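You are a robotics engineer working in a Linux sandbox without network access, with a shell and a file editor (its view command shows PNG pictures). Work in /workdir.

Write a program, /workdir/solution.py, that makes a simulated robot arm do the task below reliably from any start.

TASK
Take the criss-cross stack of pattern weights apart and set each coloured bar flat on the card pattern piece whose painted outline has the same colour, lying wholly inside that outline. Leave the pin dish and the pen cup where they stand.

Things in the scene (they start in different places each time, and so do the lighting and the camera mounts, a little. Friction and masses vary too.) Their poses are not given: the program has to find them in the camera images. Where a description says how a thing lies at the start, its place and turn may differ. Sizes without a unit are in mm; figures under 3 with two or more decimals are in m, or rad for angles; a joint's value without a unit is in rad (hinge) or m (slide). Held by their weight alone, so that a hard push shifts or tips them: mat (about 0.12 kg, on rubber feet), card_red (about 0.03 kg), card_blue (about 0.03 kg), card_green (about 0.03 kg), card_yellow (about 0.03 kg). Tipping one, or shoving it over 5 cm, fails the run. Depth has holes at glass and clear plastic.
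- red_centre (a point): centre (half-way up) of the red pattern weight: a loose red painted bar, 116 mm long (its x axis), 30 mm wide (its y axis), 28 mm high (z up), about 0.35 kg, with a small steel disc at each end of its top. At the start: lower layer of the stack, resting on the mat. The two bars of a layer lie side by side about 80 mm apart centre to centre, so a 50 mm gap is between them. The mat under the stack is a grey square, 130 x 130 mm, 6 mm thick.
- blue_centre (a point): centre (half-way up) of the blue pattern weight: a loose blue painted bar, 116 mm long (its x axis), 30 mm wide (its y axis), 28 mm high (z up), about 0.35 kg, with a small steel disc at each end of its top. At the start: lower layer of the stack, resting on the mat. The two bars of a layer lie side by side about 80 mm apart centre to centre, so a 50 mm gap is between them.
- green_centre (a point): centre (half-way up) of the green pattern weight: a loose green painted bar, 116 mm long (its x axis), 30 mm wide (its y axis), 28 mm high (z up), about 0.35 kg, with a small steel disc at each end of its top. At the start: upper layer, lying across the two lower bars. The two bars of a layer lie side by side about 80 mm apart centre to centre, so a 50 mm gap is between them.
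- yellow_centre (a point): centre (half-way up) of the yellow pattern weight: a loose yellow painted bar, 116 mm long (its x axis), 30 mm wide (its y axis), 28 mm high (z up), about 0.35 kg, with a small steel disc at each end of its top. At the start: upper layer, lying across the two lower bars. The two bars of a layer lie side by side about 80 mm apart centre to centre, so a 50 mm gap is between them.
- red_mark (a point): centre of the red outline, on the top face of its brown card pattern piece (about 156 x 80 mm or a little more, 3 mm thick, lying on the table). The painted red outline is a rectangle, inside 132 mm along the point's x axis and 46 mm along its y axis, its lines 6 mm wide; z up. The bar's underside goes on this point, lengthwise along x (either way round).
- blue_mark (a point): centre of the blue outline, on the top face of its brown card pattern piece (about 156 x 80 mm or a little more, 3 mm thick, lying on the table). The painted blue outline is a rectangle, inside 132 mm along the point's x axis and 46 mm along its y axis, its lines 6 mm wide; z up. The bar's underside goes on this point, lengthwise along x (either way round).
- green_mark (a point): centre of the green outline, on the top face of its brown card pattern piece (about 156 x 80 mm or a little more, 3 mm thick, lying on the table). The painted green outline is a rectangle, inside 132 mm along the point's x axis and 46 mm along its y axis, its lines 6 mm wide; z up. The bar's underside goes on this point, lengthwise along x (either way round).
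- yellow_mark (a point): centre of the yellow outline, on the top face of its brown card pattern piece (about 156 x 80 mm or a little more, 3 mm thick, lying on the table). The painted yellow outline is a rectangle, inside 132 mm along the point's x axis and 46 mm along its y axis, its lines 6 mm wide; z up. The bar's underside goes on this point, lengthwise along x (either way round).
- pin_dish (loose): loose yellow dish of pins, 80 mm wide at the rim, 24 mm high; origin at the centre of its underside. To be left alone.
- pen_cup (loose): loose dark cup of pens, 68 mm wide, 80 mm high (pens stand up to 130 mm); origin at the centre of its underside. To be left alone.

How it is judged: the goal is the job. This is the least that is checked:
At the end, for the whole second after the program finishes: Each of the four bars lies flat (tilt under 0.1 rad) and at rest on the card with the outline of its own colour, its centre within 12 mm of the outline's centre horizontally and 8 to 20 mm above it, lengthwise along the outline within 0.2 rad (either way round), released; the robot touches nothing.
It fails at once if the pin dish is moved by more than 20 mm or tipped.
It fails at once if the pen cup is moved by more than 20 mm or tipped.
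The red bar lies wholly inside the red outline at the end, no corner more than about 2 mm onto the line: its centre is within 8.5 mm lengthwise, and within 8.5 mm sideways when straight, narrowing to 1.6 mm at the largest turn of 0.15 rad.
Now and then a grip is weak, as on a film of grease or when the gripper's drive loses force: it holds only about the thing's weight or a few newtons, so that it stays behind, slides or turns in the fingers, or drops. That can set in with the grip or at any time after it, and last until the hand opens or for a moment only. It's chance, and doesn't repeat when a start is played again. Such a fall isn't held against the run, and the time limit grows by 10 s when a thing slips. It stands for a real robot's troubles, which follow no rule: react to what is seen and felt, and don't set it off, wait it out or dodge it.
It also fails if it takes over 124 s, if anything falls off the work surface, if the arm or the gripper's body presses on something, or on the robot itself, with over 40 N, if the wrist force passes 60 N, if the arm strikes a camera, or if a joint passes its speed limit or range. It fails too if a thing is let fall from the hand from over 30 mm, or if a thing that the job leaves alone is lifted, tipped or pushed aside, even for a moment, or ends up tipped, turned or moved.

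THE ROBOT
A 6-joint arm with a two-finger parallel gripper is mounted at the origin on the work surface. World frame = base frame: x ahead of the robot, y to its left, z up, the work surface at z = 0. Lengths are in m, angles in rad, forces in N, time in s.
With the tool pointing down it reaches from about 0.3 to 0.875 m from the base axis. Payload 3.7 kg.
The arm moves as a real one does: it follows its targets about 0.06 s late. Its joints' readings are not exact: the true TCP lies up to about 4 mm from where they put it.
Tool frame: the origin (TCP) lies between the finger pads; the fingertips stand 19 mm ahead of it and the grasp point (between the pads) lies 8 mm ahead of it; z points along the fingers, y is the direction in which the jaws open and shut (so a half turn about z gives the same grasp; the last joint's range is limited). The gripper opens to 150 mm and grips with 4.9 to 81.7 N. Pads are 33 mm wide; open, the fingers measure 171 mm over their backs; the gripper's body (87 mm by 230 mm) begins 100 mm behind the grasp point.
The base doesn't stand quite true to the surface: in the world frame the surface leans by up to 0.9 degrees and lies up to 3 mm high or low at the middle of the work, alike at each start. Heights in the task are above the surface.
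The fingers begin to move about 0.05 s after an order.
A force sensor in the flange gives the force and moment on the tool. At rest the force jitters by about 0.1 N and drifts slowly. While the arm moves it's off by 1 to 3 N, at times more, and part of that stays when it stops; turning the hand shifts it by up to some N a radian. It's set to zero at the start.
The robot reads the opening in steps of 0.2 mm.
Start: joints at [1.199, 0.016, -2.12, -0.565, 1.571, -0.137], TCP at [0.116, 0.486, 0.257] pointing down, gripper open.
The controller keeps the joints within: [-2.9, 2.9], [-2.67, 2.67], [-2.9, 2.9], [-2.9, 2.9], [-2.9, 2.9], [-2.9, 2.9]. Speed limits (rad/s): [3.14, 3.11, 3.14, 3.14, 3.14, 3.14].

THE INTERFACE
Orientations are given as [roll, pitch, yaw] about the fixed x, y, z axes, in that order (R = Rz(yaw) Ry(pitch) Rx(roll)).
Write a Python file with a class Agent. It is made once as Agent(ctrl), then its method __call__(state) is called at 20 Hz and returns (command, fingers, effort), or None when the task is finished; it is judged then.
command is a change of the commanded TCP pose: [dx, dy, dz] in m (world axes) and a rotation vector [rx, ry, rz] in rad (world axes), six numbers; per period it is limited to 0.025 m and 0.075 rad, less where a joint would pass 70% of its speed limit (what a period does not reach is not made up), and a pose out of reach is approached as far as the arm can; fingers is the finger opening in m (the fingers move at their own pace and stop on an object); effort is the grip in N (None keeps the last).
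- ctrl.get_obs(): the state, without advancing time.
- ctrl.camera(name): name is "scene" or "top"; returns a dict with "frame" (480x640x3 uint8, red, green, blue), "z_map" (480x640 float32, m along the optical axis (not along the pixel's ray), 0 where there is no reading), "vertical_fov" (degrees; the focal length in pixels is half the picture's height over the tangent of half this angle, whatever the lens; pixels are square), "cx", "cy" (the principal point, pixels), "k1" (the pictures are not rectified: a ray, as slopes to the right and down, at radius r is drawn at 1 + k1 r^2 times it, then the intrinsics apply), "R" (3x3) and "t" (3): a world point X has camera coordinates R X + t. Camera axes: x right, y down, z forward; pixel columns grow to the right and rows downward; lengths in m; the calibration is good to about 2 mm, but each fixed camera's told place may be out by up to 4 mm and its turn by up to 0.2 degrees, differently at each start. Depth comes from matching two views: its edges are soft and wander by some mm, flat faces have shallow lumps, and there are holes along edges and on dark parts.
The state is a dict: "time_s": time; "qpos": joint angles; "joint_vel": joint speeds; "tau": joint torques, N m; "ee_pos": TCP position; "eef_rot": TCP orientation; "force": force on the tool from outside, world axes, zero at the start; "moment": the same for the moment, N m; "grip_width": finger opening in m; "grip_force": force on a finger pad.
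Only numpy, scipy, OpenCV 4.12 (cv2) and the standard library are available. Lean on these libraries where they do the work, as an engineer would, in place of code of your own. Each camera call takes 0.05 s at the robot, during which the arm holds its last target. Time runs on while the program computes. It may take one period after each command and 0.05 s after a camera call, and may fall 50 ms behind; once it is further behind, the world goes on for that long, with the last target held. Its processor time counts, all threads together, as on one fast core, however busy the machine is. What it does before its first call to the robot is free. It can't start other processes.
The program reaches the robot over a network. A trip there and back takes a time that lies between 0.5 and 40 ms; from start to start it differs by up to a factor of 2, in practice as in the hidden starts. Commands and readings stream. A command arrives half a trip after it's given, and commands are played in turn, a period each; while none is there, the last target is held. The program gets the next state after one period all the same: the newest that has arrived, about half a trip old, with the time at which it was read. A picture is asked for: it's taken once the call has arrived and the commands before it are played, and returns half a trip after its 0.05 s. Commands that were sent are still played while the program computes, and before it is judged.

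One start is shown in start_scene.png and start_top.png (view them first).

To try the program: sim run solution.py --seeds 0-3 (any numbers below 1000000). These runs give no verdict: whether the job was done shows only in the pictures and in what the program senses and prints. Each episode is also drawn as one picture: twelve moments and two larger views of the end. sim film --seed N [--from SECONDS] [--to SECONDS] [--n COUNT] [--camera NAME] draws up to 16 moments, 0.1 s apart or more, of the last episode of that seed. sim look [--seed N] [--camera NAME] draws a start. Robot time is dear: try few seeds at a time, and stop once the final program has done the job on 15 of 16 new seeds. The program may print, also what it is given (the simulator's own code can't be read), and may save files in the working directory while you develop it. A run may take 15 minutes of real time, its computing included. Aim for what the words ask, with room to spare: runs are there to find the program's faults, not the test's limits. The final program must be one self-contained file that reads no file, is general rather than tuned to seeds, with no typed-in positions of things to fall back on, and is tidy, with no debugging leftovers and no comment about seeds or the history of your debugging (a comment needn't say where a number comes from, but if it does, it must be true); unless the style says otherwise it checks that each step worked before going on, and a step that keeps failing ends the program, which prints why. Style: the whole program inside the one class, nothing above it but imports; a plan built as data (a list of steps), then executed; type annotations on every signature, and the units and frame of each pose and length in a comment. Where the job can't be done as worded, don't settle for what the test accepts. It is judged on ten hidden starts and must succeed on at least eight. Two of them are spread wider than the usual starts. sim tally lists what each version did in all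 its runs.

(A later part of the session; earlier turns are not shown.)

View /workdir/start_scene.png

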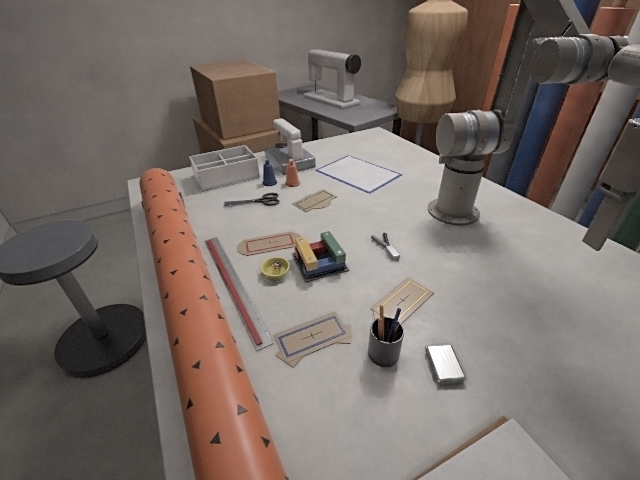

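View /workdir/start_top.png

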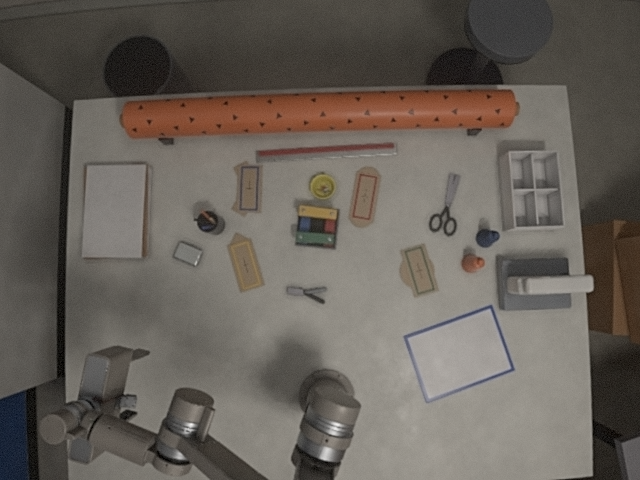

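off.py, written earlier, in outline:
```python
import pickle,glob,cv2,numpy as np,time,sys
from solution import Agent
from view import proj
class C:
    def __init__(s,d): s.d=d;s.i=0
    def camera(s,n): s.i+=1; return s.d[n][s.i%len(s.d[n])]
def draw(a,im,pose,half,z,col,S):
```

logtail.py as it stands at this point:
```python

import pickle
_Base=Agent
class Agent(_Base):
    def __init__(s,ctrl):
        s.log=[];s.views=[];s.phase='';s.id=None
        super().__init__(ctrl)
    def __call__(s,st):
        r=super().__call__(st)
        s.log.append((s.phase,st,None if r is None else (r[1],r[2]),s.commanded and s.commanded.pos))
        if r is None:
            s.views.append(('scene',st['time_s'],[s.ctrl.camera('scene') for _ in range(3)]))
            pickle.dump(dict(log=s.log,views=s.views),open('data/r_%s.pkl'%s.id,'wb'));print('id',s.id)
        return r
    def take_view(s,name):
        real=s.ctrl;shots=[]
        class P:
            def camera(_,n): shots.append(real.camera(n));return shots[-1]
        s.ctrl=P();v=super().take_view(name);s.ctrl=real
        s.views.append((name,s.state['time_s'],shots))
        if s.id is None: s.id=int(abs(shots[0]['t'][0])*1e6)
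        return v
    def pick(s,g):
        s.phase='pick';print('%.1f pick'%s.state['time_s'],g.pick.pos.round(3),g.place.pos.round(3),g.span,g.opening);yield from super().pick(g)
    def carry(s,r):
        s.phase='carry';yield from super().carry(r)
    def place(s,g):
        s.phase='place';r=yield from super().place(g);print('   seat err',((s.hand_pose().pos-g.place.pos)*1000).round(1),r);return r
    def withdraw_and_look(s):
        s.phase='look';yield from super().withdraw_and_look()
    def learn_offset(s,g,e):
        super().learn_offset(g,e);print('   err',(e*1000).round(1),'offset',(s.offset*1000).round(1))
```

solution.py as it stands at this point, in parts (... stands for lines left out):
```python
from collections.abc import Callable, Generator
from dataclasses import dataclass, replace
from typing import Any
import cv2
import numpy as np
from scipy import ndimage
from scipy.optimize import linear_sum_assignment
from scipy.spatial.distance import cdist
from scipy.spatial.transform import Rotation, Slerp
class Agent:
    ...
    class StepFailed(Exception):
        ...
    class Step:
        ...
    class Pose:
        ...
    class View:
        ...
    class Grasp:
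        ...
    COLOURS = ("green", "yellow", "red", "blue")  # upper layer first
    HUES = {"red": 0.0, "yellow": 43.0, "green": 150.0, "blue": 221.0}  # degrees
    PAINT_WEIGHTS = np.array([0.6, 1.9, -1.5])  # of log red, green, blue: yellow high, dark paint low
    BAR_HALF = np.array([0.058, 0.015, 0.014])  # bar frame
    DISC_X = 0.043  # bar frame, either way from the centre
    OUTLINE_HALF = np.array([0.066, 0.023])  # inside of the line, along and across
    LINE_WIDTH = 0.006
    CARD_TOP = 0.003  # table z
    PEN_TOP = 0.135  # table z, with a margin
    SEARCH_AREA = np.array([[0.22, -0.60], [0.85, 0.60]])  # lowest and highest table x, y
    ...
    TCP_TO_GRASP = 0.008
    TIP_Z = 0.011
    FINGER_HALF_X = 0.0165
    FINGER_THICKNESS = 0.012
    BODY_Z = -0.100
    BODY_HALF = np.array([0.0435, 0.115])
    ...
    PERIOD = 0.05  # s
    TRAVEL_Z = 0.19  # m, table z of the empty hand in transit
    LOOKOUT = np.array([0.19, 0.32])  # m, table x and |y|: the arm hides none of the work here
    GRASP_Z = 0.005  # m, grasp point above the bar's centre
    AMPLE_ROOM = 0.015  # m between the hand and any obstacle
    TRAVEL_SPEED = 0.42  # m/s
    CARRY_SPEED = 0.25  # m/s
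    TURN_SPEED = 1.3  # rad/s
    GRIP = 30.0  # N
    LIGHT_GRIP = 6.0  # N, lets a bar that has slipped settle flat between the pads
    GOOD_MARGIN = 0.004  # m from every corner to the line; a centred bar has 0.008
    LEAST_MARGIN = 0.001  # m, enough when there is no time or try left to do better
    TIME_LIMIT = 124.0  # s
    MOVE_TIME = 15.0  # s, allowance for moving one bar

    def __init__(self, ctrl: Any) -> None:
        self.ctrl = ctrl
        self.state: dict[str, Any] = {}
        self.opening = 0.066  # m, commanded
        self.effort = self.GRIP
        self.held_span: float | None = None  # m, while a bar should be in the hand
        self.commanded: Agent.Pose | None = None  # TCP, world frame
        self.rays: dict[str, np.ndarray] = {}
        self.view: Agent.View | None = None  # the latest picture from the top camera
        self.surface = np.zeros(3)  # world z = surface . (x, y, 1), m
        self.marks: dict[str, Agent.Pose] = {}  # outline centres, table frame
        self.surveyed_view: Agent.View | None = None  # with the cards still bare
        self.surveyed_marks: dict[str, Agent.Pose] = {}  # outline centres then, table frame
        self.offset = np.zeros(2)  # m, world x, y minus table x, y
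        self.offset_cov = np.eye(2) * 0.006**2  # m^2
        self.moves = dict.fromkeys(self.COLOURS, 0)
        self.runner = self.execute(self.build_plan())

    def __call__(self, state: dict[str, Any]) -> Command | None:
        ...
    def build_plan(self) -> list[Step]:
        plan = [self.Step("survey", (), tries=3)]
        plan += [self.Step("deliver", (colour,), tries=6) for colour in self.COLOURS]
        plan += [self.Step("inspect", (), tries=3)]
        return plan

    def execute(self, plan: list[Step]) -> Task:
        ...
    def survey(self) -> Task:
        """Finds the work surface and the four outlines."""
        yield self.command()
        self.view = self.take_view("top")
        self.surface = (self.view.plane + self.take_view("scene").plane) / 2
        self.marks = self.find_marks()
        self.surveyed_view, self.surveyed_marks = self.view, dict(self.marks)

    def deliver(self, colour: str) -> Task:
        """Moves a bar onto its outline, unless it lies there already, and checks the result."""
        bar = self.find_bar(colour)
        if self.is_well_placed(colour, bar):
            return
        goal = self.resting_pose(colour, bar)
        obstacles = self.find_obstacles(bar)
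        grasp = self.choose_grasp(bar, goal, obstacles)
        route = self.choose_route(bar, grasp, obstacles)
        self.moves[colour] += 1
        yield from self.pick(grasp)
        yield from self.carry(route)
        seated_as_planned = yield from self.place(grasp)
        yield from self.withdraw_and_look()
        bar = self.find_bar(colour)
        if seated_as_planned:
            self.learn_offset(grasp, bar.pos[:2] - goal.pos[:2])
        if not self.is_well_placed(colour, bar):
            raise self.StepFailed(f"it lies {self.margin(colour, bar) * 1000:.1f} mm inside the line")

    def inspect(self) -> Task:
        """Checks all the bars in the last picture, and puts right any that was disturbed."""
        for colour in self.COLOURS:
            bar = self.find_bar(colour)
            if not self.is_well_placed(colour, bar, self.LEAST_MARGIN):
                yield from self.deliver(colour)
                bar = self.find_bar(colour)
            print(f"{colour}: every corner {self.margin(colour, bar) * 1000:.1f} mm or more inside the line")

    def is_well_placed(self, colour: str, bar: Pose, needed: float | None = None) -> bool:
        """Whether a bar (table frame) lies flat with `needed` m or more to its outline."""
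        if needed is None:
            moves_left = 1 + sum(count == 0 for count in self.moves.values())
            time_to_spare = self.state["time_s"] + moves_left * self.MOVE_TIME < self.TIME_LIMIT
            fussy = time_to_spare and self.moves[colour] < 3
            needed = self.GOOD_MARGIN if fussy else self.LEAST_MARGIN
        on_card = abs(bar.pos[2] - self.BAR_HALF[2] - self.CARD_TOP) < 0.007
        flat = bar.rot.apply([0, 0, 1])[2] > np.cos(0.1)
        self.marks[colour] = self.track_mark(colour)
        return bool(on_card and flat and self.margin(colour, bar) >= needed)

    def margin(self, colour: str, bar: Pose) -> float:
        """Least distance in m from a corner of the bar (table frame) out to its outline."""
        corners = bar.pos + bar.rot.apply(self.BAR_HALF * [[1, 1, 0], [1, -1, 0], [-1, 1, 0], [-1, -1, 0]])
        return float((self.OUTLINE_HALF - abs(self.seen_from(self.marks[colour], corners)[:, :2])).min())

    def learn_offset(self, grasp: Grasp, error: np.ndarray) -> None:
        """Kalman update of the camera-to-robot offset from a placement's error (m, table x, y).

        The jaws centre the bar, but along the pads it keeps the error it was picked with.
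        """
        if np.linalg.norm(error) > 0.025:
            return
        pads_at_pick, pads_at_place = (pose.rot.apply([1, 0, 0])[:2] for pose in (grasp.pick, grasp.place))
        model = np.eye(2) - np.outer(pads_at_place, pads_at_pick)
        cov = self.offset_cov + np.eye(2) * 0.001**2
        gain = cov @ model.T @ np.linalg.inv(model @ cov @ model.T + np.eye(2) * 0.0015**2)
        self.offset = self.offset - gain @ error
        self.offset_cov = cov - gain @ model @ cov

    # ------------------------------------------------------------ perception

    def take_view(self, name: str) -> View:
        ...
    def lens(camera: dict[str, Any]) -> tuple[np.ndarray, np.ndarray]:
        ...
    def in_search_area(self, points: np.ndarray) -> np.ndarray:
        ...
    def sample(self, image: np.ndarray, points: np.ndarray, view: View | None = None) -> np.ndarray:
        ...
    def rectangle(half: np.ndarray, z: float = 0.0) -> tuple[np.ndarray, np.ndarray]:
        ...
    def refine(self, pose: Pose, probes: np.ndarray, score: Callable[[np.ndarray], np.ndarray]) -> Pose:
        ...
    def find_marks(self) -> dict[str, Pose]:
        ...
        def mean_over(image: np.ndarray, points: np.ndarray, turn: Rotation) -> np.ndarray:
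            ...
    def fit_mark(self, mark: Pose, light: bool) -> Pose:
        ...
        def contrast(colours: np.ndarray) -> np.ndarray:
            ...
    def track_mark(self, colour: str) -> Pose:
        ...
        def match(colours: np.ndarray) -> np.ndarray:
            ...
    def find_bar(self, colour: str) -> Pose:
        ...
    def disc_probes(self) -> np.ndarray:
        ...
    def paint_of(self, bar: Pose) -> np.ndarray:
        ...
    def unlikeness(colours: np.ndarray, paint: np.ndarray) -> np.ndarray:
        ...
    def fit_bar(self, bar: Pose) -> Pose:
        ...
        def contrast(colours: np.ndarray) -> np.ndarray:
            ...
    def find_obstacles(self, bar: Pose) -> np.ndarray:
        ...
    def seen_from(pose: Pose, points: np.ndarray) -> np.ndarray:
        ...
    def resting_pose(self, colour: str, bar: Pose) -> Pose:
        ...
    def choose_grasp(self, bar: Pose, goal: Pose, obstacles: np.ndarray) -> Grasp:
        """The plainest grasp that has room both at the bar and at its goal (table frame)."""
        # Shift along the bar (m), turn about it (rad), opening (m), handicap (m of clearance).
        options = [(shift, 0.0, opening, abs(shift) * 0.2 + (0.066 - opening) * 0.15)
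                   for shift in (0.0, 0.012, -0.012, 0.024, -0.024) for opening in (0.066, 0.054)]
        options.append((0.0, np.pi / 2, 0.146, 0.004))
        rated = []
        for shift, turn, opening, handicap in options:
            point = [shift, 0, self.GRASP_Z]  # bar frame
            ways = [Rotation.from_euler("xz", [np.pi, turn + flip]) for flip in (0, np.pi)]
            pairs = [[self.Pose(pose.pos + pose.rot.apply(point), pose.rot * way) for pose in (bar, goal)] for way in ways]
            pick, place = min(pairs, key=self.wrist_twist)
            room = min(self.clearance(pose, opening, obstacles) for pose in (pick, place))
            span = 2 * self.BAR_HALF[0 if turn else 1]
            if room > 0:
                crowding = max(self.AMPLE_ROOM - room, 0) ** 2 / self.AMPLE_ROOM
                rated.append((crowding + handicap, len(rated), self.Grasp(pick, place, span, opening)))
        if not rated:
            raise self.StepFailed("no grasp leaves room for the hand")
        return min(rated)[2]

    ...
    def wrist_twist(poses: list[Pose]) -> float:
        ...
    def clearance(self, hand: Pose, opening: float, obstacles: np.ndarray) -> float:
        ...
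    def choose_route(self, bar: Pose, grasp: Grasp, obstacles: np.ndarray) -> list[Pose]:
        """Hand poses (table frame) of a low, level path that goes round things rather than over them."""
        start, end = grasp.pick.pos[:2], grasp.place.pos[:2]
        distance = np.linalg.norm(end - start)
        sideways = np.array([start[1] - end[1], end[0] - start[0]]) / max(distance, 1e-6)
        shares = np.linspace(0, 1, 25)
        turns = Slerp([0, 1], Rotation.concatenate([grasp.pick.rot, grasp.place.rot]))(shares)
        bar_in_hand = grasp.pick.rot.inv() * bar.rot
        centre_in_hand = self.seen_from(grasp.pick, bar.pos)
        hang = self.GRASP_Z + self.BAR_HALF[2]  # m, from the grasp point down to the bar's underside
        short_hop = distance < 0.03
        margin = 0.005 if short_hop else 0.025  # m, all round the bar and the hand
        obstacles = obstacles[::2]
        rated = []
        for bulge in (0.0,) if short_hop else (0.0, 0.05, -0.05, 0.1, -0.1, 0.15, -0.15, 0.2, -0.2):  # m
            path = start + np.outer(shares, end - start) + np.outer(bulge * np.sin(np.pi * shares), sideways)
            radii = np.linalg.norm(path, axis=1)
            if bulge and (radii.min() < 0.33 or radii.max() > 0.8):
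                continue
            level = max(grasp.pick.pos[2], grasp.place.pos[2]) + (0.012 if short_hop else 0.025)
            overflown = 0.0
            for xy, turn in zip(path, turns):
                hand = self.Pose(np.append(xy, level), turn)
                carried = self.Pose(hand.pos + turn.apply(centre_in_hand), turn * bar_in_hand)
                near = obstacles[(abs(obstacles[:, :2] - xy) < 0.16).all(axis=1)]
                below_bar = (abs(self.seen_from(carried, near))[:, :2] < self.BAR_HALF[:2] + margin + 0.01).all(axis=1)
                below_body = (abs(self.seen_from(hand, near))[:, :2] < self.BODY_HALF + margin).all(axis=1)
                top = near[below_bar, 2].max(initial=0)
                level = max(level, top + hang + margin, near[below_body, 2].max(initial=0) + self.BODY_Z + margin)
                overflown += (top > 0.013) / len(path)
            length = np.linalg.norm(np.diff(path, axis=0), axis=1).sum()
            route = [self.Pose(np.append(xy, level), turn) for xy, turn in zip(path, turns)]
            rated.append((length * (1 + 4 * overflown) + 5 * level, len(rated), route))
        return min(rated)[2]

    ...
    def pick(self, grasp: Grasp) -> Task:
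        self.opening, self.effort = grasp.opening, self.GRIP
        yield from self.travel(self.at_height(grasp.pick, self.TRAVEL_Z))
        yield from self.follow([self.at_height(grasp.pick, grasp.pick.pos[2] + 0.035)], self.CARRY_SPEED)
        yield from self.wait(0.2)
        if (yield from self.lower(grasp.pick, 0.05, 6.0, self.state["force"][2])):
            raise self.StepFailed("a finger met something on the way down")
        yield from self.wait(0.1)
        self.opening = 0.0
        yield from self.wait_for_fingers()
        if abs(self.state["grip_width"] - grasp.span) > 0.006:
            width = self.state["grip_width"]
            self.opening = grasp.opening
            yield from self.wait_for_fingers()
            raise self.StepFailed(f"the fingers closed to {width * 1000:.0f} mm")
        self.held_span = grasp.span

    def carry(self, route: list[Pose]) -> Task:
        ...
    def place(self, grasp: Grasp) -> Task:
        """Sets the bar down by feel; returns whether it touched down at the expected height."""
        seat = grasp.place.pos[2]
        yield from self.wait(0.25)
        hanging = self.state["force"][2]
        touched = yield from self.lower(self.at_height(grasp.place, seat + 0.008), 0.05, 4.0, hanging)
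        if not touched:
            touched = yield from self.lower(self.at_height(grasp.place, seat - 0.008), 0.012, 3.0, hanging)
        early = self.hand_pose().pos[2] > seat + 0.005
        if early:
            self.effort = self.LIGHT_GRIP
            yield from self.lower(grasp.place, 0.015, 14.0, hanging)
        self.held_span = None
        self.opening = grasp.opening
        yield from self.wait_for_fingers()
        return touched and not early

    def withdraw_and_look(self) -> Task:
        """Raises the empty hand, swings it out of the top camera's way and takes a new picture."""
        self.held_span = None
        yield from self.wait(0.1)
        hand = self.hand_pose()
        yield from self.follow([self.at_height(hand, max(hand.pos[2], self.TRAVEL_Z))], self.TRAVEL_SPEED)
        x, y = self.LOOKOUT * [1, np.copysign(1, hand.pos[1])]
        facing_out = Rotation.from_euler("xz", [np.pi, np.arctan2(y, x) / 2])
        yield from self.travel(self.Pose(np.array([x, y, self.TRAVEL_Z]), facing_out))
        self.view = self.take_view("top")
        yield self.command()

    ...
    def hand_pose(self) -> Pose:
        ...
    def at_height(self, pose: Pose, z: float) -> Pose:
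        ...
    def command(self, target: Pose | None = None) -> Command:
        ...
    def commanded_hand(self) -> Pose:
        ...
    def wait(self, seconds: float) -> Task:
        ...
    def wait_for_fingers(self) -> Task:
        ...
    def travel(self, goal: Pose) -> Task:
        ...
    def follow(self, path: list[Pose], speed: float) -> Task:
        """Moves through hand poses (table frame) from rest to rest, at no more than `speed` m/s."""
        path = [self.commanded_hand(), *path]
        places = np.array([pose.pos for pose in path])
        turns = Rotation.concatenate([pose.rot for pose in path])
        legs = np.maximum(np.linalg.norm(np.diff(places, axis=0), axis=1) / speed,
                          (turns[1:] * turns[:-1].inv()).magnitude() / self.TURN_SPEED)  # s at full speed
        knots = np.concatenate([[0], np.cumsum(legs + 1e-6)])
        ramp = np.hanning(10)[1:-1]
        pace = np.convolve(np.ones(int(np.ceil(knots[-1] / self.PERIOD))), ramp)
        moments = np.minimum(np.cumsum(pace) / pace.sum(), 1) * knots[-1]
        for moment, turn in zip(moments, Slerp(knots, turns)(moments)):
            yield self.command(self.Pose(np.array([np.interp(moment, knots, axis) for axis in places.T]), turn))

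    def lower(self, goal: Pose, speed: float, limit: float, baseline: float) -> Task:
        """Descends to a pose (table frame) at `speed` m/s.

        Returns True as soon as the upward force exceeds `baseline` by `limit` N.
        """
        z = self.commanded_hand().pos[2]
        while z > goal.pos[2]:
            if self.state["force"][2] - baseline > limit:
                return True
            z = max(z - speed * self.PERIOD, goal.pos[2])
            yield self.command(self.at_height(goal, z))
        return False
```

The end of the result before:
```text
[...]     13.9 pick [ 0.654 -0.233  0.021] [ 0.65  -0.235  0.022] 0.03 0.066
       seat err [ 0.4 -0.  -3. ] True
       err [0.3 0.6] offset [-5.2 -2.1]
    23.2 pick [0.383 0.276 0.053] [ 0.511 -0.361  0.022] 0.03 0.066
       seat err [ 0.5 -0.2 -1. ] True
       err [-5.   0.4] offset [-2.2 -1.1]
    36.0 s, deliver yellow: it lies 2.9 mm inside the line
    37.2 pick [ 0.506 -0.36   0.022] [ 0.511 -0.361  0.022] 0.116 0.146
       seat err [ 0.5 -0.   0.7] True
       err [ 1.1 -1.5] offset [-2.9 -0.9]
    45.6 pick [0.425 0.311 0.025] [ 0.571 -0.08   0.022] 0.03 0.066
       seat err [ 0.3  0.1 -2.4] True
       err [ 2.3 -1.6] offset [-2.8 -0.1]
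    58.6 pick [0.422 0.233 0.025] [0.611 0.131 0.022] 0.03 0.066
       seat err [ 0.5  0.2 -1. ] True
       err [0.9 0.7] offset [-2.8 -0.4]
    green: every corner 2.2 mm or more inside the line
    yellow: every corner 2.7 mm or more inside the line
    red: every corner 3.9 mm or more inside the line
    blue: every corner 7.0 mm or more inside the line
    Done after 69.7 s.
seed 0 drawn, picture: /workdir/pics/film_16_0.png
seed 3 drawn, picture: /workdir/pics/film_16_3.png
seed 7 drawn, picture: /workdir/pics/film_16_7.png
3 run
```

```bash
cd /workdir; rm data/r_6502.pkl; cat > t3.py <<'E'
from off import *
for fn in (sys.argv[1:] or sorted(glob.glob('data/r_*.pkl'))):
    d=pickle.load(open(fn,'rb'));tops=[v[2] for v in d['views'] if v[0]=='top']
    a=Agent(C({'top':tops[0]}));a.view=a.take_view('top');a.marks=a.find_marks();a.surveyed_view=a.view;a.surveyed_marks=dict(a.marks)
    print(fn)
    for k in range(1,len(tops)):
        a.ctrl=C({'top':tops[k]});a.view=a.take_view('top');row=''
        for c in a.COLOURS:
            try:b=a.find_bar(c)
            except Exception: row+=' '*38;continue
            m=a.surveyed_marks[c];e=a.seen_from(m,b.pos)*1000
            if np.hypot(*e[:2])>30: row+=' '*38;continue
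            t=a.track_mark(c);y=lambda p:(np.degrees((m.rot.inv()*p.rot).as_euler('xyz')[2])+90)%180-90
            row+='%5.1f %5.1f %5.1f y%5.1f |m%4.1f %4.1f ; '%(*e,y(b),np.linalg.norm(t.pos-m.pos)*1000,y(t))
        print(row)
E
python3 t3.py; python3 - <<'E'
import pickle,numpy as np
d=pickle.load(open('/workdir/data/r_12532.pkl','rb'))
for ph,s,c,p in d['log']:
    if 38.9<s['time_s']<46.2 and round(s['time_s']*20)%(2 if ph!='place' else 1)==0: print(ph,round(s['time_s'],2),(s['ee_pos'][2]*1000).round(1),(p[2]*1000).round(1),s['force'].round(1),s['moment'].round(2),round(s['grip_width']*1000,1),round(s['grip_force'],1))
E
```

```text
data/r_12298.pkl
 -2.0   4.6  12.4 y -0.6 |m 0.3 -0.2 ;                                                                                                                   
 -2.9   4.5  12.6 y  0.2 |m 0.3  0.0 ;   0.1   2.4  12.0 y -0.5 |m 0.3 -0.2 ;                                                                             
 -4.2   5.1  12.8 y -0.8 |m 0.3  0.0 ;   1.9   2.6  11.6 y -1.0 |m 0.4 -0.2 ;   0.4   2.3  13.3 y  0.7 |m 0.2  0.0 ;                                       
 -5.9   5.0  12.5 y -0.1 |m 0.3 -0.2 ;   3.7   2.9  11.8 y -1.0 |m 0.3  0.0 ;   2.3   2.0  13.4 y  0.8 |m 0.2  0.0 ;  -1.2  -3.8  14.8 y -1.8 |m 0.0  0.0 ; 
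data/r_12532.pkl
 -3.3  -4.2  13.6 y  0.2 |m 0.2  0.0 ;                                                                                                                   
 -3.1  -4.3  13.3 y  0.2 |m 0.2  0.0 ;                                                                                                                   
 -0.1   1.0  13.8 y  0.4 |m 0.2  0.0 ;                                                                                                                   
 -1.1   1.1  13.8 y  0.3 |m 0.2  0.0 ;   2.2   1.2  13.9 y  0.7 |m 0.0  0.0 ;                                                                             
 -2.9   0.9  14.4 y  0.5 |m 0.2  0.0 ;   4.5   1.5  13.9 y  0.5 |m 0.2  0.0 ;   0.9  -2.4  13.8 y  0.0 |m 0.0  0.0 ;                                       
 -3.9   0.9  13.8 y  0.1 |m 0.2  0.0 ;   5.6   1.3  13.8 y  0.6 |m 0.2  0.0 ;   2.8  -2.4  13.4 y  0.1 |m 0.0  0.0 ;   0.1   1.0  13.6 y  0.4 |m 0.2  0.0 ; 
data/r_19681.pkl
  8.2   4.6  12.6 y  0.3 |m 0.2  0.0 ;                                                                                                                   
  8.1   4.7  12.6 y  0.4 |m 0.0  0.0 ;                                                                                                                   
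  2.4   0.7  13.9 y  0.3 |m 0.2  0.0 ;                                                                                                                   
  3.9   0.6  13.4 y  0.3 |m 0.2  0.0 ;  -2.8  -0.0  14.0 y -0.1 |m 0.4  0.0 ;                                                                             
  6.0   0.6  13.1 y  0.3 |m 0.4  0.2 ;  -4.0  -0.2  14.1 y -0.3 |m 0.5  0.0 ;  -0.4  -0.6  12.7 y -0.1 |m 0.4  0.0 ;                                       
  9.0   0.7  12.9 y  0.3 |m 0.4  0.2 ;  -3.7  -0.3  13.2 y -0.1 |m 0.5 -0.2 ;   0.6  -1.1  13.0 y -0.3 |m 0.2  0.0 ;   1.3  -0.4  14.5 y -0.3 |m 0.3  0.0 ; 
  2.7   0.7  13.6 y  0.4 |m 0.3  0.0 ;  -5.3  -0.3  13.1 y -0.3 |m 0.5  0.0 ;   0.8  -1.6  12.8 y -0.5 |m 0.2  0.0 ;   2.9  -0.6  14.2 y -0.1 |m 0.3  0.0 ; 
data/r_30744.pkl
 -3.7   1.0  13.7 y  0.3 |m 0.2  0.2 ;                                                                                                                   
 -5.2   1.1  14.3 y  1.2 |m 0.5  0.0 ;  -3.8  -0.3  14.1 y  0.2 |m 0.2  0.0 ;                                                                             
 -5.3   1.2  13.9 y  0.8 |m 0.5  0.2 ;  -4.3  -0.1  13.7 y  0.9 |m 0.2  0.0 ;   1.8  -0.6  14.2 y  0.2 |m 0.0  0.0 ;                                       
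 -6.6   1.2  13.9 y  1.1 |m 0.5  0.0 ;  -4.4  -0.2  13.9 y  0.5 |m 0.2  0.0 ;   3.3  -1.1  13.5 y  1.7 |m 0.0  0.0 ;  10.5   0.6  12.8 y  0.3 |m 0.0  0.0 ; 
 -6.8   1.2  14.1 y  1.0 |m 0.6  0.0 ;  -4.2   0.0  13.5 y  1.0 |m 0.2  0.0 ;   3.2   0.0  13.6 y  0.5 |m 0.0  0.0 ;  10.4   0.8  13.0 y  0.0 |m 0.0  0.0 ; 
 -6.7   1.4  14.0 y  0.8 |m 0.6  0.0 ;  -4.0  -0.4  13.5 y  0.4 |m 0.2  0.0 ;   3.3  -1.2  14.2 y  2.0 |m 0.0  0.0 ;  11.0   0.8  13.0 y  0.1 |m 0.0  0.0 ; 
 -6.3   1.2  14.2 y  0.9 |m 0.6  0.2 ;  -4.3  -0.1  14.3 y  0.6 |m 0.2  0.0 ;   3.6  -1.3  13.2 y  2.0 |m 0.0  0.0 ;  11.5   0.4  11.7 y -0.2 |m 0.2  0.0 ; 
pick 38.92 199.7 199.9 [ 1.6  2.3 -0.2] [ 0.19 -0.12  0.02] 146.0 0.0
pick 39.02 199.3 199.6 [ 0.8  0.9 -0.2] [ 0.11 -0.07  0.01] 146.0 0.0
pick 39.12 199.1 194.8 [0.5 0.3 0.6] [-0.01 -0.03 -0.01] 146.0 0.0
pick 39.22 197.2 180.2 [-0.5 -0.3  2.2] [ 0.    0.01 -0.01] 146.0 0.0
pick 39.32 185.6 158.0 [0.1 0.9 2.7] [-0.01 -0.   -0.  ] 146.0 0.0
pick 39.42 163.2 134.0 [ 0.7 -0.2  2.2] [ 0.01  0.   -0.  ] 146.0 0.0
pick 39.52 137.4 110.0 [ 0.1 -0.2 -0.1] [ 0.01  0.01 -0.  ] 146.0 0.0
pick 39.62 112.8 87.7 [-1.  -0.7  0.6] [-0.    0.01 -0.  ] 146.0 0.0
pick 39.72 89.7 73.2 [-1.  -0.9  0.4] [-0.01 -0.01  0.01] 146.0 0.0
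pick 39.82 72.3 68.4 [-0.  -0.7 -0.7] [0.   0.01 0.01] 146.0 0.0
pick 39.92 66.3 68.0 [-0.3 -0.3 -0. ] [-0.01  0.01  0.02] 146.0 0.0
pick 40.02 67.2 68.0 [-0.4 -0.2  0.7] [-0.01  0.01  0.01] 146.0 0.0
pick 40.12 68.4 65.6 [-0.1 -0.1  0.1] [-0.   -0.01 -0.01] 146.0 0.0
pick 40.22 68.6 60.6 [0.2 0.2 1.1] [ 0.   -0.01  0.01] 146.0 0.0
pick 40.32 63.9 55.6 [-0.4 -0.9  0.6] [ 0.   -0.    0.01] 146.0 0.0
pick 40.42 57.1 50.6 [-0.6 -1.6 -0.1] [-0.01  0.02  0.01] 146.0 0.0
pick 40.52 51.3 45.6 [-0.2 -0.7 -0.1] [-0.02  0.01  0.01] 146.0 0.0
pick 40.62 46.2 40.6 [-0.4  0.   0.7] [ 0.01 -0.    0.  ] 146.0 0.0
pick 40.72 41.1 35.6 [-0.4  0.2  0.2] [ 0.   -0.01  0.01] 146.0 0.0
pick 40.82 36.1 33.0 [0.4 0.5 0.5] [0.01 0.02 0.01] 146.0 0.0
pick 40.92 32.1 33.0 [-0.1 -0.2 -0.8] [0.   0.02 0.  ] 146.0 0.0
pick 41.02 31.9 33.0 [0.3 0.1 0.5] [ 0.01 -0.01 -0.01] 146.0 0.0
pick 41.12 32.3 33.0 [-0.1 -0.3  0.6] [0.01 0.   0.  ] 136.3 0.0
pick 41.22 32.7 33.0 [-0.1 -0.4  0.6] [0.   0.01 0.  ] 119.6 0.0
pick 41.32 32.8 33.0 [ 0.  -0.3 -2.2] [-0.01  0.01  0.03] 115.9 30.0
carry 41.42 32.8 33.9 [-0.  -0.4 -2.3] [ 0.01 -0.    0.  ] 115.9 30.0
carry 41.52 33.6 38.5 [-0.5 -0.1 -3. ] [-0.   -0.01  0.01] 115.9 30.0
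carry 41.62 36.9 47.7 [-0.6  0.1 -3.5] [-0.01  0.01 -0.01] 115.9 23.5
carry 41.72 45.6 59.1 [-0.2 -0.1 -4.6] [ 0.    0.01 -0.  ] 115.9 30.0
carry 41.82 58.5 68.3 [ 0.2 -0.7 -3.4] [-0.01 -0.02  0.01] 115.9 30.0
carry 41.92 69.8 72.9 [-0.4  0.3 -3. ] [-0.01 -0.02 -0.01] 115.9 30.0
carry 42.02 75.2 73.7 [-0.3 -0.2 -3.2] [-0.02 -0.01  0.01] 115.9 30.0
carry 42.12 75.3 73.8 [-0.2 -0.1 -3.3] [ 0.    0.01 -0.  ] 115.9 30.0
carry 42.22 74.5 73.8 [ 1.1 -1.  -3. ] [-0.06 -0.13  0.  ] 115.9 30.0
carry 42.32 73.2 73.8 [ 1.9 -1.6 -3.3] [-0.09 -0.21 -0.  ] 115.9 30.0
carry 42.42 72.8 73.8 [ 0.4 -0.7 -2.3] [-0.06 -0.11 -0.  ] 115.9 30.0
carry 42.52 72.7 73.8 [ 0.3 -1.  -2.9] [-0.02  0.01  0.  ] 115.9 30.0
carry 42.62 72.9 73.8 [ 1.   0.9 -3.3] [-0.04  0.02  0.  ] 115.9 30.0
carry 42.72 73.0 73.8 [ 0.7  0.6 -2.3] [-0.04  0.01  0.  ] 115.9 30.0
carry 42.82 73.1 73.7 [-0.7  0.9 -2.4] [-0.05  0.03  0.01] 115.9 30.0
carry 42.92 73.1 73.7 [-1.1 -0.6 -2.6] [-0.04  0.03 -0.01] 115.9 30.0
carry 43.02 73.1 73.6 [ 0.2 -0.3 -2.5] [-0.04  0.03  0.  ] 115.9 30.0
carry 43.12 73.0 73.5 [-0.9 -1.  -2.1] [-0.02  0.05  0.01] 115.9 30.0
carry 43.22 72.9 73.3 [ 0.8  0.6 -2.9] [-0.03  0.04 -0.  ] 115.9 30.0
carry 43.32 72.8 73.2 [-0.3 -0.5 -2.7] [-0.01  0.05  0.01] 115.9 30.0
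carry 43.42 72.6 73.0 [-0.3 -0.4 -3.6] [-0.02  0.03  0.  ] 115.9 30.0
carry 43.52 72.5 72.9 [ 0.2 -0.6 -3.1] [-0.01  0.05 -0.  ] 115.9 30.0
carry 43.62 72.7 72.7 [-1.1 -0.3 -3.7] [ 0.03  0.07 -0.  ] 115.9 30.0
carry 43.72 73.3 72.6 [-1.   2.1 -3. ] [ 0.12  0.08 -0.01] 115.9 30.0
carry 43.82 73.3 72.6 [-1.1  2.3 -1.9] [0.21 0.12 0.02] 115.9 30.0
place 43.92 73.2 72.6 [-1.3  1.3 -3.1] [0.11 0.07 0.  ] 115.9 30.0
place 43.97 73.1 72.6 [-0.7  0.6 -3.4] [0.02 0.01 0.01] 115.9 30.0
place 44.02 73.0 72.6 [-1.3  0.9 -3.5] [0.02 0.05 0.  ] 115.9 30.0
place 44.07 72.9 72.6 [-1.3  0.8 -2.8] [ 0.01  0.02 -0.01] 115.9 30.0
place 44.12 72.8 72.6 [-1.3  0.8 -2.8] [ 0.01  0.04 -0.01] 115.9 30.0
place 44.17 72.8 70.1 [-1.2  1.  -2.8] [0.02 0.02 0.01] 115.9 30.0
place 44.22 72.7 67.6 [-1.1  0.6 -2.6] [0.   0.09 0.01] 115.9 30.0
place 44.27 71.8 65.1 [-1.   0.5 -1.9] [ 0.01  0.04 -0.01] 115.9 30.0
place 44.32 69.6 62.6 [-0.6  0.6 -1.8] [ 0.05 -0.03  0.  ] 115.9 30.0
place 44.37 66.4 60.1 [-1.8  0.6 -1.6] [0.03 0.02 0.02] 115.9 30.0
place 44.42 63.1 57.6 [-1.3  1.5 -1.9] [ 0.03  0.05 -0.  ] 115.9 30.0
place 44.47 60.1 55.1 [-1.4  1.  -1.9] [ 0.02  0.04 -0.01] 115.9 30.0
place 44.52 57.4 52.6 [-1.6  1.  -1.9] [ 0.03  0.05 -0.  ] 115.9 30.0
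place 44.57 55.0 50.1 [-0.9  0.7 -2.8] [0.02 0.05 0.01] 115.9 30.0
place 44.62 52.7 47.6 [-1.3  1.4 -2.1] [ 0.03  0.05 -0.01] 115.9 30.0
place 44.67 50.3 45.1 [-1.7  0.8 -2.7] [ 0.03  0.04 -0.01] 115.9 30.0
place 44.72 47.9 42.6 [-1.1  0.9 -3.3] [ 0.01  0.04 -0.01] 115.9 30.0
place 44.77 45.5 40.1 [-0.9  1.  -2.5] [ 0.02  0.03 -0.01] 115.9 30.0
place 44.82 43.0 38.7 [-1.3  1.5 -2.6] [ 0.05  0.05 -0.  ] 115.9 30.0
place 44.87 40.5 38.1 [-1.1  1.5 -2. ] [0.04 0.   0.  ] 115.9 30.0
place 44.92 38.4 37.5 [-1.6  1.1 -3.2] [ 0.02  0.04 -0.01] 115.9 30.0
place 44.97 37.2 36.9 [-1.8  0.7 -3.1] [-0.    0.08  0.  ] 115.9 30.0
place 45.02 37.1 36.3 [-1.4  0.9 -2.7] [0.02 0.06 0.01] 115.9 30.0
place 45.07 37.1 35.7 [-1.2  1.  -2.6] [ 0.02  0.02 -0.  ] 115.9 30.0
place 45.12 37.0 35.1 [-1.6  0.9 -2.2] [ 0.02  0.03 -0.01] 115.9 30.0
place 45.17 36.5 34.5 [-1.1  0.8 -2.8] [ 0.03  0.04 -0.01] 115.9 30.0
place 45.22 35.9 33.9 [-1.3  0.7 -2.8] [ 0.02  0.03 -0.01] 115.9 30.0
place 45.27 35.2 33.3 [-1.2  0.9 -2.7] [0.03 0.03 0.  ] 115.9 30.0
place 45.32 34.6 33.3 [-2.5 -0.5  7.3] [-0.46  1.03  0.05] 115.9 30.0
place 45.37 34.7 33.3 [-4.8 -0.2 16.6] [-0.51  1.93 -0.  ] 115.9 30.0
place 45.42 34.4 33.3 [-1.4  1.5  0.6] [ 0.06  0.03 -0.02] 118.7 0.0
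place 45.47 34.2 33.3 [-1.   0.9  0.6] [0.02 0.01 0.  ] 125.4 0.0
place 45.52 34.2 33.3 [-1.   1.1 -0.2] [0.04 0.02 0.01] 133.7 0.0
place 45.57 34.1 33.3 [-1.4  0.9  0.3] [ 0.03  0.02 -0.01] 141.3 0.0
place 45.62 34.0 33.3 [-0.9  1.   0.3] [ 0.02  0.03 -0.  ] 144.3 0.0
place 45.67 34.0 33.3 [-0.9  1.   0. ] [ 0.03  0.03 -0.  ] 145.4 0.0
place 45.72 33.9 33.3 [-0.8  1.2  0.1] [ 0.03  0.02 -0.  ] 145.8 0.0
place 45.77 33.8 33.3 [-0.9  1.2 -0. ] [ 0.02  0.04 -0.01] 145.8 0.0
look 45.82 33.8 33.3 [-0.9  1.1  0.1] [ 0.03  0.04 -0.  ] 146.0 0.0
look 45.92 33.8 33.9 [-0.7  1.2  0.3] [0.02 0.03 0.  ] 146.0 0.0
look 46.02 33.4 42.2 [-0.7  1.6  0.7] [ 0.04  0.01 -0.01] 146.0 0.0
look 46.12 37.3 67.3 [-0.9  1.4 -1.6] [ 0.03  0.02 -0.01] 146.0 0.0
```

```bash
cd /workdir; python3 - <<'E'
s=open('logtail.py').read()
s=s.replace("s.views.append((name,s.state['time_s'],shots))","s.views.append((name,s.state['time_s'],[dict(shots[0],frame=np.mean([k['frame'] for k in shots],0).round().astype(np.uint8),z_map=np.median([k['z_map'] for k in shots],0).astype(np.float32))]))")
s=s.replace("[s.ctrl.camera('scene') for _ in range(3)]","[s.ctrl.camera('scene')]")
open('logtail.py','w').write(s)
E
cat solution.py logtail.py > dbg.py; cat >> dbg.py <<'E'
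    def is_well_placed(s,c,b,n=None): return s.moves[c]>0
    def report(s):
        row='%5.1f '%s.state['time_s']
        for c in s.COLOURS:
            if not s.moves[c]: continue
            b=s.find_bar(c);m=s.surveyed_marks[c];e=s.seen_from(m,b.pos)*1000*np.sign(m.rot.apply([1,0,0])[0])
            row+='%s %5.1f %5.1f ; '%(c,e[0],e[1])
        print(row)
    def withdraw_and_look(s):
        yield from _Base.withdraw_and_look(s); s.report()
    def inspect(s):
        while s.state['time_s']<105:
            yield from s.wait(4.5); s.view=_Base.take_view(s,'top'); s.report()
E
sim run dbg.py --seeds 0,1 | grep -v -E 'seat|pick'
```

```text
seed 0: ran (110.62 s, 0.77 s of it while the program computed)
  peaks (forces smoothed over 0.04 s; joint_speed as a share of its limit): {'wrist_N': 12.91, 'joint_speed': 0.55}
  printed:
     12.8 green   7.9   4.7 ; 
       err [8.9 2.5] offset [-4.4 -3.6]
     24.4 green  11.1   5.0 ; yellow  -2.9   0.0 ; 
       err [-2.9  0.2] offset [-3.  -4.5]
     37.2 green  14.7   5.4 ; yellow  -3.8  -0.1 ; red   0.1   0.3 ; 
       err [0.1 0.3] offset [-2.9 -4.6]
     47.9 green  16.9   5.4 ; yellow  -3.6  -0.2 ; red   0.4   0.2 ; blue   1.7  -0.3 ; 
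       err [ 1.4 -0.9] offset [-3.9 -4.5]
     52.4 green  18.6   5.3 ; yellow  -4.7  -0.2 ; red   0.8  -0.1 ; blue   1.8  -0.2 ; 
     57.1 green  20.2   5.5 ; yellow  -5.3  -0.0 ; red   1.8  -0.5 ; blue   3.0  -0.3 ; 
     61.9 green  21.7   5.6 ; yellow  -5.4  -0.2 ; red   1.4  -0.4 ; blue   3.0  -0.1 ; 
     66.6 green  23.9   5.6 ; yellow  -6.8  -0.2 ; red   2.0  -0.3 ; blue   3.8  -0.3 ; 
     71.3 green  25.2   5.7 ; yellow  -6.4  -0.1 ; red   2.5  -0.2 ; blue   4.1  -0.2 ; 
     76.0 green  27.3   5.7 ; yellow  -6.7  -0.3 ; red   2.7  -0.1 ; blue   5.0  -0.3 ; 
     80.7 green  28.6   6.0 ; yellow  -8.4  -0.3 ; red   2.8  -0.0 ; blue   5.9  -0.3 ; 
     85.4 green  29.3   5.9 ; yellow  -8.3  -0.1 ; red   3.2  -0.4 ; blue   6.8  -0.3 ; 
     90.2 green  29.4   5.6 ; yellow  -8.7  -0.3 ; red   5.5  -0.2 ; blue   6.7  -0.3 ; 
     94.9 green  29.7   5.7 ; yellow  -9.1  -0.3 ; red   5.8  -0.9 ; blue   7.7  -0.8 ; 
     99.6 green  30.1   5.8 ; yellow -11.6  -0.4 ; red   5.9  -1.6 ; blue   8.9  -0.3 ; 
    104.3 green  30.6   5.3 ; yellow -11.5  -0.1 ; red   6.4  -1.3 ; blue   9.8  -0.6 ; 
    109.0 green  31.1   5.3 ; yellow -11.9  -0.3 ; red   7.3  -1.1 ; blue  10.7  -0.7 ; 
    Done after 109.0 s.
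    id 19681
seed 1: ran (110.51 s, 0.54 s of it while the program computed)
  peaks (forces smoothed over 0.04 s; joint_speed as a share of its limit): {'wrist_N': 9.16, 'joint_speed': 0.62}
  printed:
     12.9 green   9.0   8.9 ; 
       err [9.3 8.6] offset [-1.3 -8.4]
     24.3 green  12.4   9.0 ; yellow  -3.1   4.7 ; 
       err [-2.2  5.2] offset [  1.6 -10.2]
     35.7 green  14.5   9.3 ; yellow  -5.6   4.8 ; red  -2.2  -1.6 ; 
       err [-2.3 -1.5] offset [  2.9 -10. ]
    40.4 s, deliver blue: the bar slipped out of the fingers
     43.0 green  15.7   9.4 ; yellow  -7.7   5.2 ; red  -2.0  -1.7 ; blue  90.4 -223.3 ; 
     47.5 green  16.7   9.5 ; yellow  -8.7   5.6 ; red  -2.3  -1.8 ; blue  90.0 -223.3 ; 
     52.3 green  18.8   9.2 ; yellow  -9.8   5.3 ; red  -3.1  -1.6 ; blue  90.1 -223.2 ; 
     57.0 green  19.9   9.2 ; yellow -10.7   5.6 ; red  -3.3  -1.5 ; blue  90.2 -223.1 ; 
     61.7 green  21.9   9.3 ; yellow -12.7   5.6 ; red  -3.4  -1.7 ; blue  90.3 -223.3 ; 
     66.4 green  22.8   9.8 ; yellow -13.6   5.6 ; red  -3.9  -2.0 ; blue  90.2 -223.4 ; 
     71.2 green  25.4  10.0 ; yellow -14.4   6.0 ; red  -3.7  -1.8 ; blue  90.3 -223.4 ; 
     75.9 green  26.4  10.0 ; yellow -15.3   6.0 ; red  -4.1  -1.8 ; blue  90.5 -223.4 ; 
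     80.6 green  29.0  10.0 ; yellow -16.5   6.0 ; red  -4.5  -1.5 ; blue  90.2 -223.4 ; 
     85.3 green  29.4  10.4 ; yellow -17.4   6.1 ; red  -5.0  -2.1 ; blue  90.3 -223.2 ; 
     90.0 green  30.1  10.0 ; yellow -18.5   6.2 ; red  -5.5  -1.9 ; blue  90.3 -223.4 ; 
     94.7 green  31.6  10.0 ; yellow -20.3   6.1 ; red  -6.4  -2.0 ; blue  90.1 -223.2 ; 
     99.5 green  32.1   9.5 ; yellow -21.6   6.2 ; red  -6.3  -2.1 ; blue  90.3 -223.4 ; 
    104.2 green  32.3   9.9 ; yellow -23.0   6.0 ; red  -6.9  -2.2 ; blue  90.2 -223.3 ; 
    108.9 green  32.4   9.7 ; yellow -24.6   5.9 ; red  -7.0  -2.0 ; blue  90.3 -223.2 ; 
    Done after 108.9 s.
    id 230
seed 0 drawn, picture: /workdir/pics/film_18_0.png
seed 1 drawn, picture: /workdir/pics/film_18_1.png
2 run
```

```bash
cd /workdir; python3 - <<'E'
s=open('solution.py').read()
def rep(a,b):
    global s
    assert a in s,a
    s=s.replace(a,b)
def cut(a,b,new):
    global s
    i=s.index(a);j=s.index(b,i);s=s[:i]+new+s[j:]
rep('''tries=6) for colour in self.COLOURS]
        plan += [self.Step("inspect", (), tries=3)]''','''tries=5) for colour in self.COLOURS]
        plan += [self.Step("true_up", (), tries=10)]''')
cut("    def deliver","    def margin",'''    def deliver(self, colour: str) -> Task:
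        """Brings a bar to its card; centring it finely is left to `true_up`."""
        if self.check(colour) < self.ROUGH_MARGIN:
            yield from self.move_bar(colour)
            if self.check(colour) < self.ROUGH_MARGIN:
                raise self.StepFailed("the bar did not come to lie flat on its card")

    def true_up(self) -> Task:
        """Centres the worst-placed bar, until one picture shows all four well inside their lines.

        An off-centre bar creeps along its card, which is why this is done last.
        """
        margins = {colour: self.check(colour) for colour in self.COLOURS}
        if min(margins.values()) < self.wanted_margin():
            yield from self.move_bar(min(margins, key=margins.get))
            margins = {colour: self.check(colour) for colour in self.COLOURS}
        report = ", ".join(f"{colour} {margin * 1000:.1f}" for colour, margin in margins.items())
        if min(margins.values()) < self.wanted_margin():
            raise self.StepFailed(f"a bar is too near its line (margins in mm: {report})")
        print(f"Margins to the lines in mm: {report}")

    def wanted_margin(self) -> float:
        """The margin in m worth another move, which shrinks as time runs out."""
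        time_left = self.TIME_LIMIT - self.state["time_s"]
        return float(np.interp(time_left, [self.MOVE_TIME, 4 * self.MOVE_TIME], [0.0, self.GOOD_MARGIN]))

    def move_bar(self, colour: str) -> Task:
        """Picks a bar up wherever it lies, sets it in its outline and looks at the result."""
        bar = self.allow_for_creep(colour, self.find_bar(colour))
        goal = self.resting_pose(colour, bar)
        obstacles = self.find_obstacles(bar)
        grasp = self.choose_grasp(bar, goal, obstacles)
        route = self.choose_route(bar, grasp, obstacles)
        cautious, self.last_move_clean = not self.last_move_clean, False
        yield from self.pick(grasp, cautious)
        yield from self.carry(route)
        self.last_move_clean = yield from self.place(grasp)
        yield from self.withdraw_and_look()
        if self.last_move_clean:
            self.learn_offset(grasp, self.find_bar(colour).pos[:2] - goal.pos[:2])

    def check(self, colour: str) -> float:
        """A bar's margin in m in the latest picture; minus infinity unless it lies flat at card height."""
        bar = self.find_bar(colour)
        self.marks[colour] = self.track_mark(colour)
        on_card = abs(bar.pos[2] - self.BAR_HALF[2] - self.CARD_TOP) < 0.007
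        flat = bar.rot.apply([0, 0, 1])[2] > np.cos(0.1)
        return self.margin(colour, bar) if on_card and flat else -np.inf

    def allow_for_creep(self, colour: str, bar: Pose) -> Pose:
        """Where a bar (table frame) will be by the time the fingers reach it."""
        mark = self.marks[colour]
        if self.margin(colour, bar) < self.ROUGH_MARGIN:
            return bar
        creep = np.clip(self.seen_from(mark, bar.pos)[0] * self.CREEP_SHARE, -self.CREEP_MOST, self.CREEP_MOST)
        return replace(bar, pos=bar.pos + mark.rot.apply([creep, 0, 0]))

''')
cut("    GRIP = ","    def __init__",'''    FEELING_SPEED = 0.012  # m/s, slow enough to stop gently on contact
    GRIP = 30.0  # N
    PLACING_GRIP = 15.0  # N, lets the bar slide rather than jam if it touches down early
    LIGHT_GRIP = 6.0  # N, lets a bar that has slipped settle flat between the pads
    GOOD_MARGIN = 0.0035  # m from every corner out to the line; a centred bar has 0.008
    ROUGH_MARGIN = -0.012  # m, a bar on its card but still to be centred
    CREEP_SHARE = 0.14  # of its lengthwise offset, that a bar creeps between a look and the grasp
    CREEP_MOST = 0.0013  # m
    TIME_LIMIT = 124.0  # s
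    MOVE_TIME = 12.0  # s, allowance for centring one bar

''')
rep("        self.moves = dict.fromkeys(self.COLOURS, 0)\n","        self.last_move_clean = False\n")
cut("    def pick","        yield from self.wait(0.1)\n        self.opening = 0.0",'''    def pick(self, grasp: Grasp, cautious: bool) -> Task:
        """Grips the bar; if `cautious`, the fingers feel their way down past its top."""
        self.opening, self.effort = grasp.opening, self.GRIP
        yield from self.travel(self.at_height(grasp.pick, self.TRAVEL_Z))
        yield from self.follow([self.at_height(grasp.pick, grasp.pick.pos[2] + 0.028)], 0.3)
        yield from self.wait(0.25)
        if (yield from self.lower(grasp.pick, self.FEELING_SPEED if cautious else 0.05, 6.0, self.state["force"][2])):
            raise self.StepFailed("a finger met something on the way down")
''')
rep('''        yield from self.wait(0.25)
        hanging''','''        self.effort = self.PLACING_GRIP
        yield from self.wait(0.25)
        hanging''')
rep("seat - 0.008), 0.012,","seat - 0.008), self.FEELING_SPEED,")
rep("self.lower(grasp.place, 0.015, 14.0","self.lower(grasp.place, self.FEELING_SPEED, 16.0")
rep("seat + 0.005","seat + 0.006")
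rep('''            if self.state["force"][2] - baseline > limit:
''','''            if self.state["force"][2] - baseline > limit:
                yield self.command(self.at_height(goal, max(z, self.hand_pose().pos[2] - 0.0005)))
''')
rep("        Returns True as soon as the upward force exceeds `baseline` by `limit` N.","        Stops and returns True as soon as the upward force exceeds `baseline` by `limit` N.")
rep("        ramp = np.hanning","        if knots[-1] < 0.005:\n            return\n        ramp = np.hanning")
rep("(0.066, 0.054)","(0.066, 0.058)")
rep("0.146, 0.004","0.149, 0.004")
rep("            room = min(self.clearance(pose, opening, obstacles) for pose in (pick, place))","            room = min(self.clearance(pick, opening, above_support), self.clearance(place, opening, obstacles))")
rep("        rated = []\n        for shift,","        underside = bar.pos[2] - abs(bar.rot.as_matrix()[2]) @ self.BAR_HALF\n        above_support = obstacles[obstacles[:, 2] > underside + 0.006]\n        rated = []\n        for shift,")
open('solution.py','w').write(s)
s=open('logtail.py').read()
s=s.replace("def pick(s,g):","def pick(s,g,*a):").replace("super().pick(g)","super().pick(g,*a)")
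open('logtail.py','w').write(s)
E
cat solution.py logtail.py > dbg.py; cat > droptail.py <<'E'
    def carry(s,r):
        s.phase='carry';s.n=getattr(s,'n',0)+1
        if s.n%2==0 or s.n>7:
            yield from _Base.carry(s,r);return
        yield from s.follow(r[:1],0.12)
        k=np.random.default_rng(s.id+s.n).integers(4,28)
        for i,c in enumerate(s.follow(r[1:],s.CARRY_SPEED)):
            yield (c[0],s.held_span+0.004,c[2]) if k<=i<k+5 else c
E
cat droptail.py >> dbg.py; sim run dbg.py --seeds 2,4
```

```text
seed 2: ran (105.93 s, 1.44 s of it while the program computed)
  peaks (forces smoothed over 0.04 s; joint_speed as a share of its limit): {'wrist_N': 22.1, 'joint_speed': 0.52}
  printed:
    0.0 pick [ 0.458 -0.153  0.054] [0.583 0.232 0.022] 0.03 0.066
    9.1 s, deliver green: the bar slipped out of the fingers
    11.3 pick [0.444 0.067 0.022] [0.583 0.232 0.022] 0.03 0.066
       seat err [0.3 0.2 2.6] True
       err [ 1.1 -5.4] offset [2.7 4.9]
    23.1 pick [ 0.53  -0.185  0.052] [0.543 0.095 0.022] 0.03 0.066
    29.1 s, deliver yellow: the bar slipped out of the fingers
    31.6 pick [ 0.503 -0.023  0.023] [0.543 0.095 0.022] 0.03 0.066
       seat err [0.2 0.1 3.2] True
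       err [2.4 0. ] offset [2.2 4.8]
    43.5 pick [ 0.513 -0.132  0.025] [ 0.594 -0.058  0.022] 0.03 0.066
    49.1 s, deliver red: the bar slipped out of the fingers
    51.7 pick [ 0.561 -0.103  0.018] [ 0.613 -0.032  0.022] 0.116 0.149
       seat err [ 0.1  0.  -0.1] True
       err [ 3.7 -0.7] offset [-1.1  5.2]
    63.9 s, deliver red: the bar did not come to lie flat on its card
    64.7 pick [ 0.615 -0.031  0.023] [ 0.62  -0.021  0.022] 0.116 0.149
       seat err [-0.1  0.5 15.8] False
    73.5 pick [ 0.479 -0.203  0.025] [0.396 0.312 0.022] 0.03 0.066
       seat err [0.2 0.2 4.5] True
       err [6.2 7.3] offset [-4.1  0.1]
    86.4 pick [0.402 0.319 0.021] [0.396 0.312 0.022] 0.03 0.066
       seat err [ 0.2  0.1 -1. ] True
       err [2.1 3.4] offset [-4.8 -1.7]
    94.6 s, true_up: a bar is too near its line (margins in mm: green 2.6, yellow 2.1, red 0.7, blue 4.1)
    95.0 pick [ 0.618 -0.014  0.024] [ 0.619 -0.02   0.022] 0.116 0.149
       seat err [0.2 0.1 1.4] True
       err [-1.4  1.4] offset [-3.6 -2.3]
    Margins to the lines in mm: green 2.6, yellow 1.8, red 5.0, blue 4.2
    Done after 104.5 s.
    id 30153
seed 4: ran (100.12 s, 1.4 s of it while the program computed)
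  peaks (forces smoothed over 0.04 s; joint_speed as a share of its limit): {'wrist_N': 11.96, 'joint_speed': 0.52}
  printed:
    0.0 pick [ 0.428 -0.356  0.052] [0.493 0.095 0.022] 0.03 0.058
    9.7 s, deliver green: the bar slipped out of the fingers
    12.1 pick [ 0.498 -0.156  0.024] [0.493 0.095 0.022] 0.03 0.066
       seat err [0.2 0.  2.6] True
       err [-1.7 -2.3] offset [5.3 1.2]
    23.9 pick [ 0.356 -0.324  0.054] [0.653 0.148 0.022] 0.03 0.066
    30.3 s, deliver yellow: the bar slipped out of the fingers
    32.6 pick [ 0.382 -0.135  0.021] [0.641 0.147 0.022] 0.03 0.066
       seat err [ 0.2 -0.   0.3] False
    46.2 pick [ 0.407 -0.304  0.025] [ 0.549 -0.209  0.022] 0.03 0.066
    54.3 s, deliver red: the bar slipped out of the fingers
    56.7 pick [ 0.549 -0.171  0.021] [ 0.55  -0.205  0.022] 0.03 0.066
       seat err [ 0.1  0.1 -0.9] True
       err [-1.1 -3.8] offset [8.7 2.9]
    67.8 pick [ 0.375 -0.379  0.024] [0.462 0.222 0.022] 0.116 0.149
    74.2 s, deliver blue: the bar slipped out of the fingers
    77.1 pick [ 0.488 -0.064  0.019] [0.462 0.222 0.022] 0.03 0.066
       seat err [ 0.1  0.2 -0.1] True
       err [-1.2 -3.7] offset [8.2 4.9]
    89.9 pick [0.489 0.093 0.023] [0.493 0.095 0.022] 0.03 0.066
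       seat err [0.2 0.2 0.7] True
       err [-1.   2.7] offset [7.8 3.6]
    Margins to the lines in mm: green 2.3, yellow 2.0, red 5.0, blue 3.6
    Done after 98.7 s.
    id 10123
seed 2 drawn, picture: /workdir/pics/film_20_2.png
seed 4 drawn, picture: /workdir/pics/film_20_4.png
2 run
```

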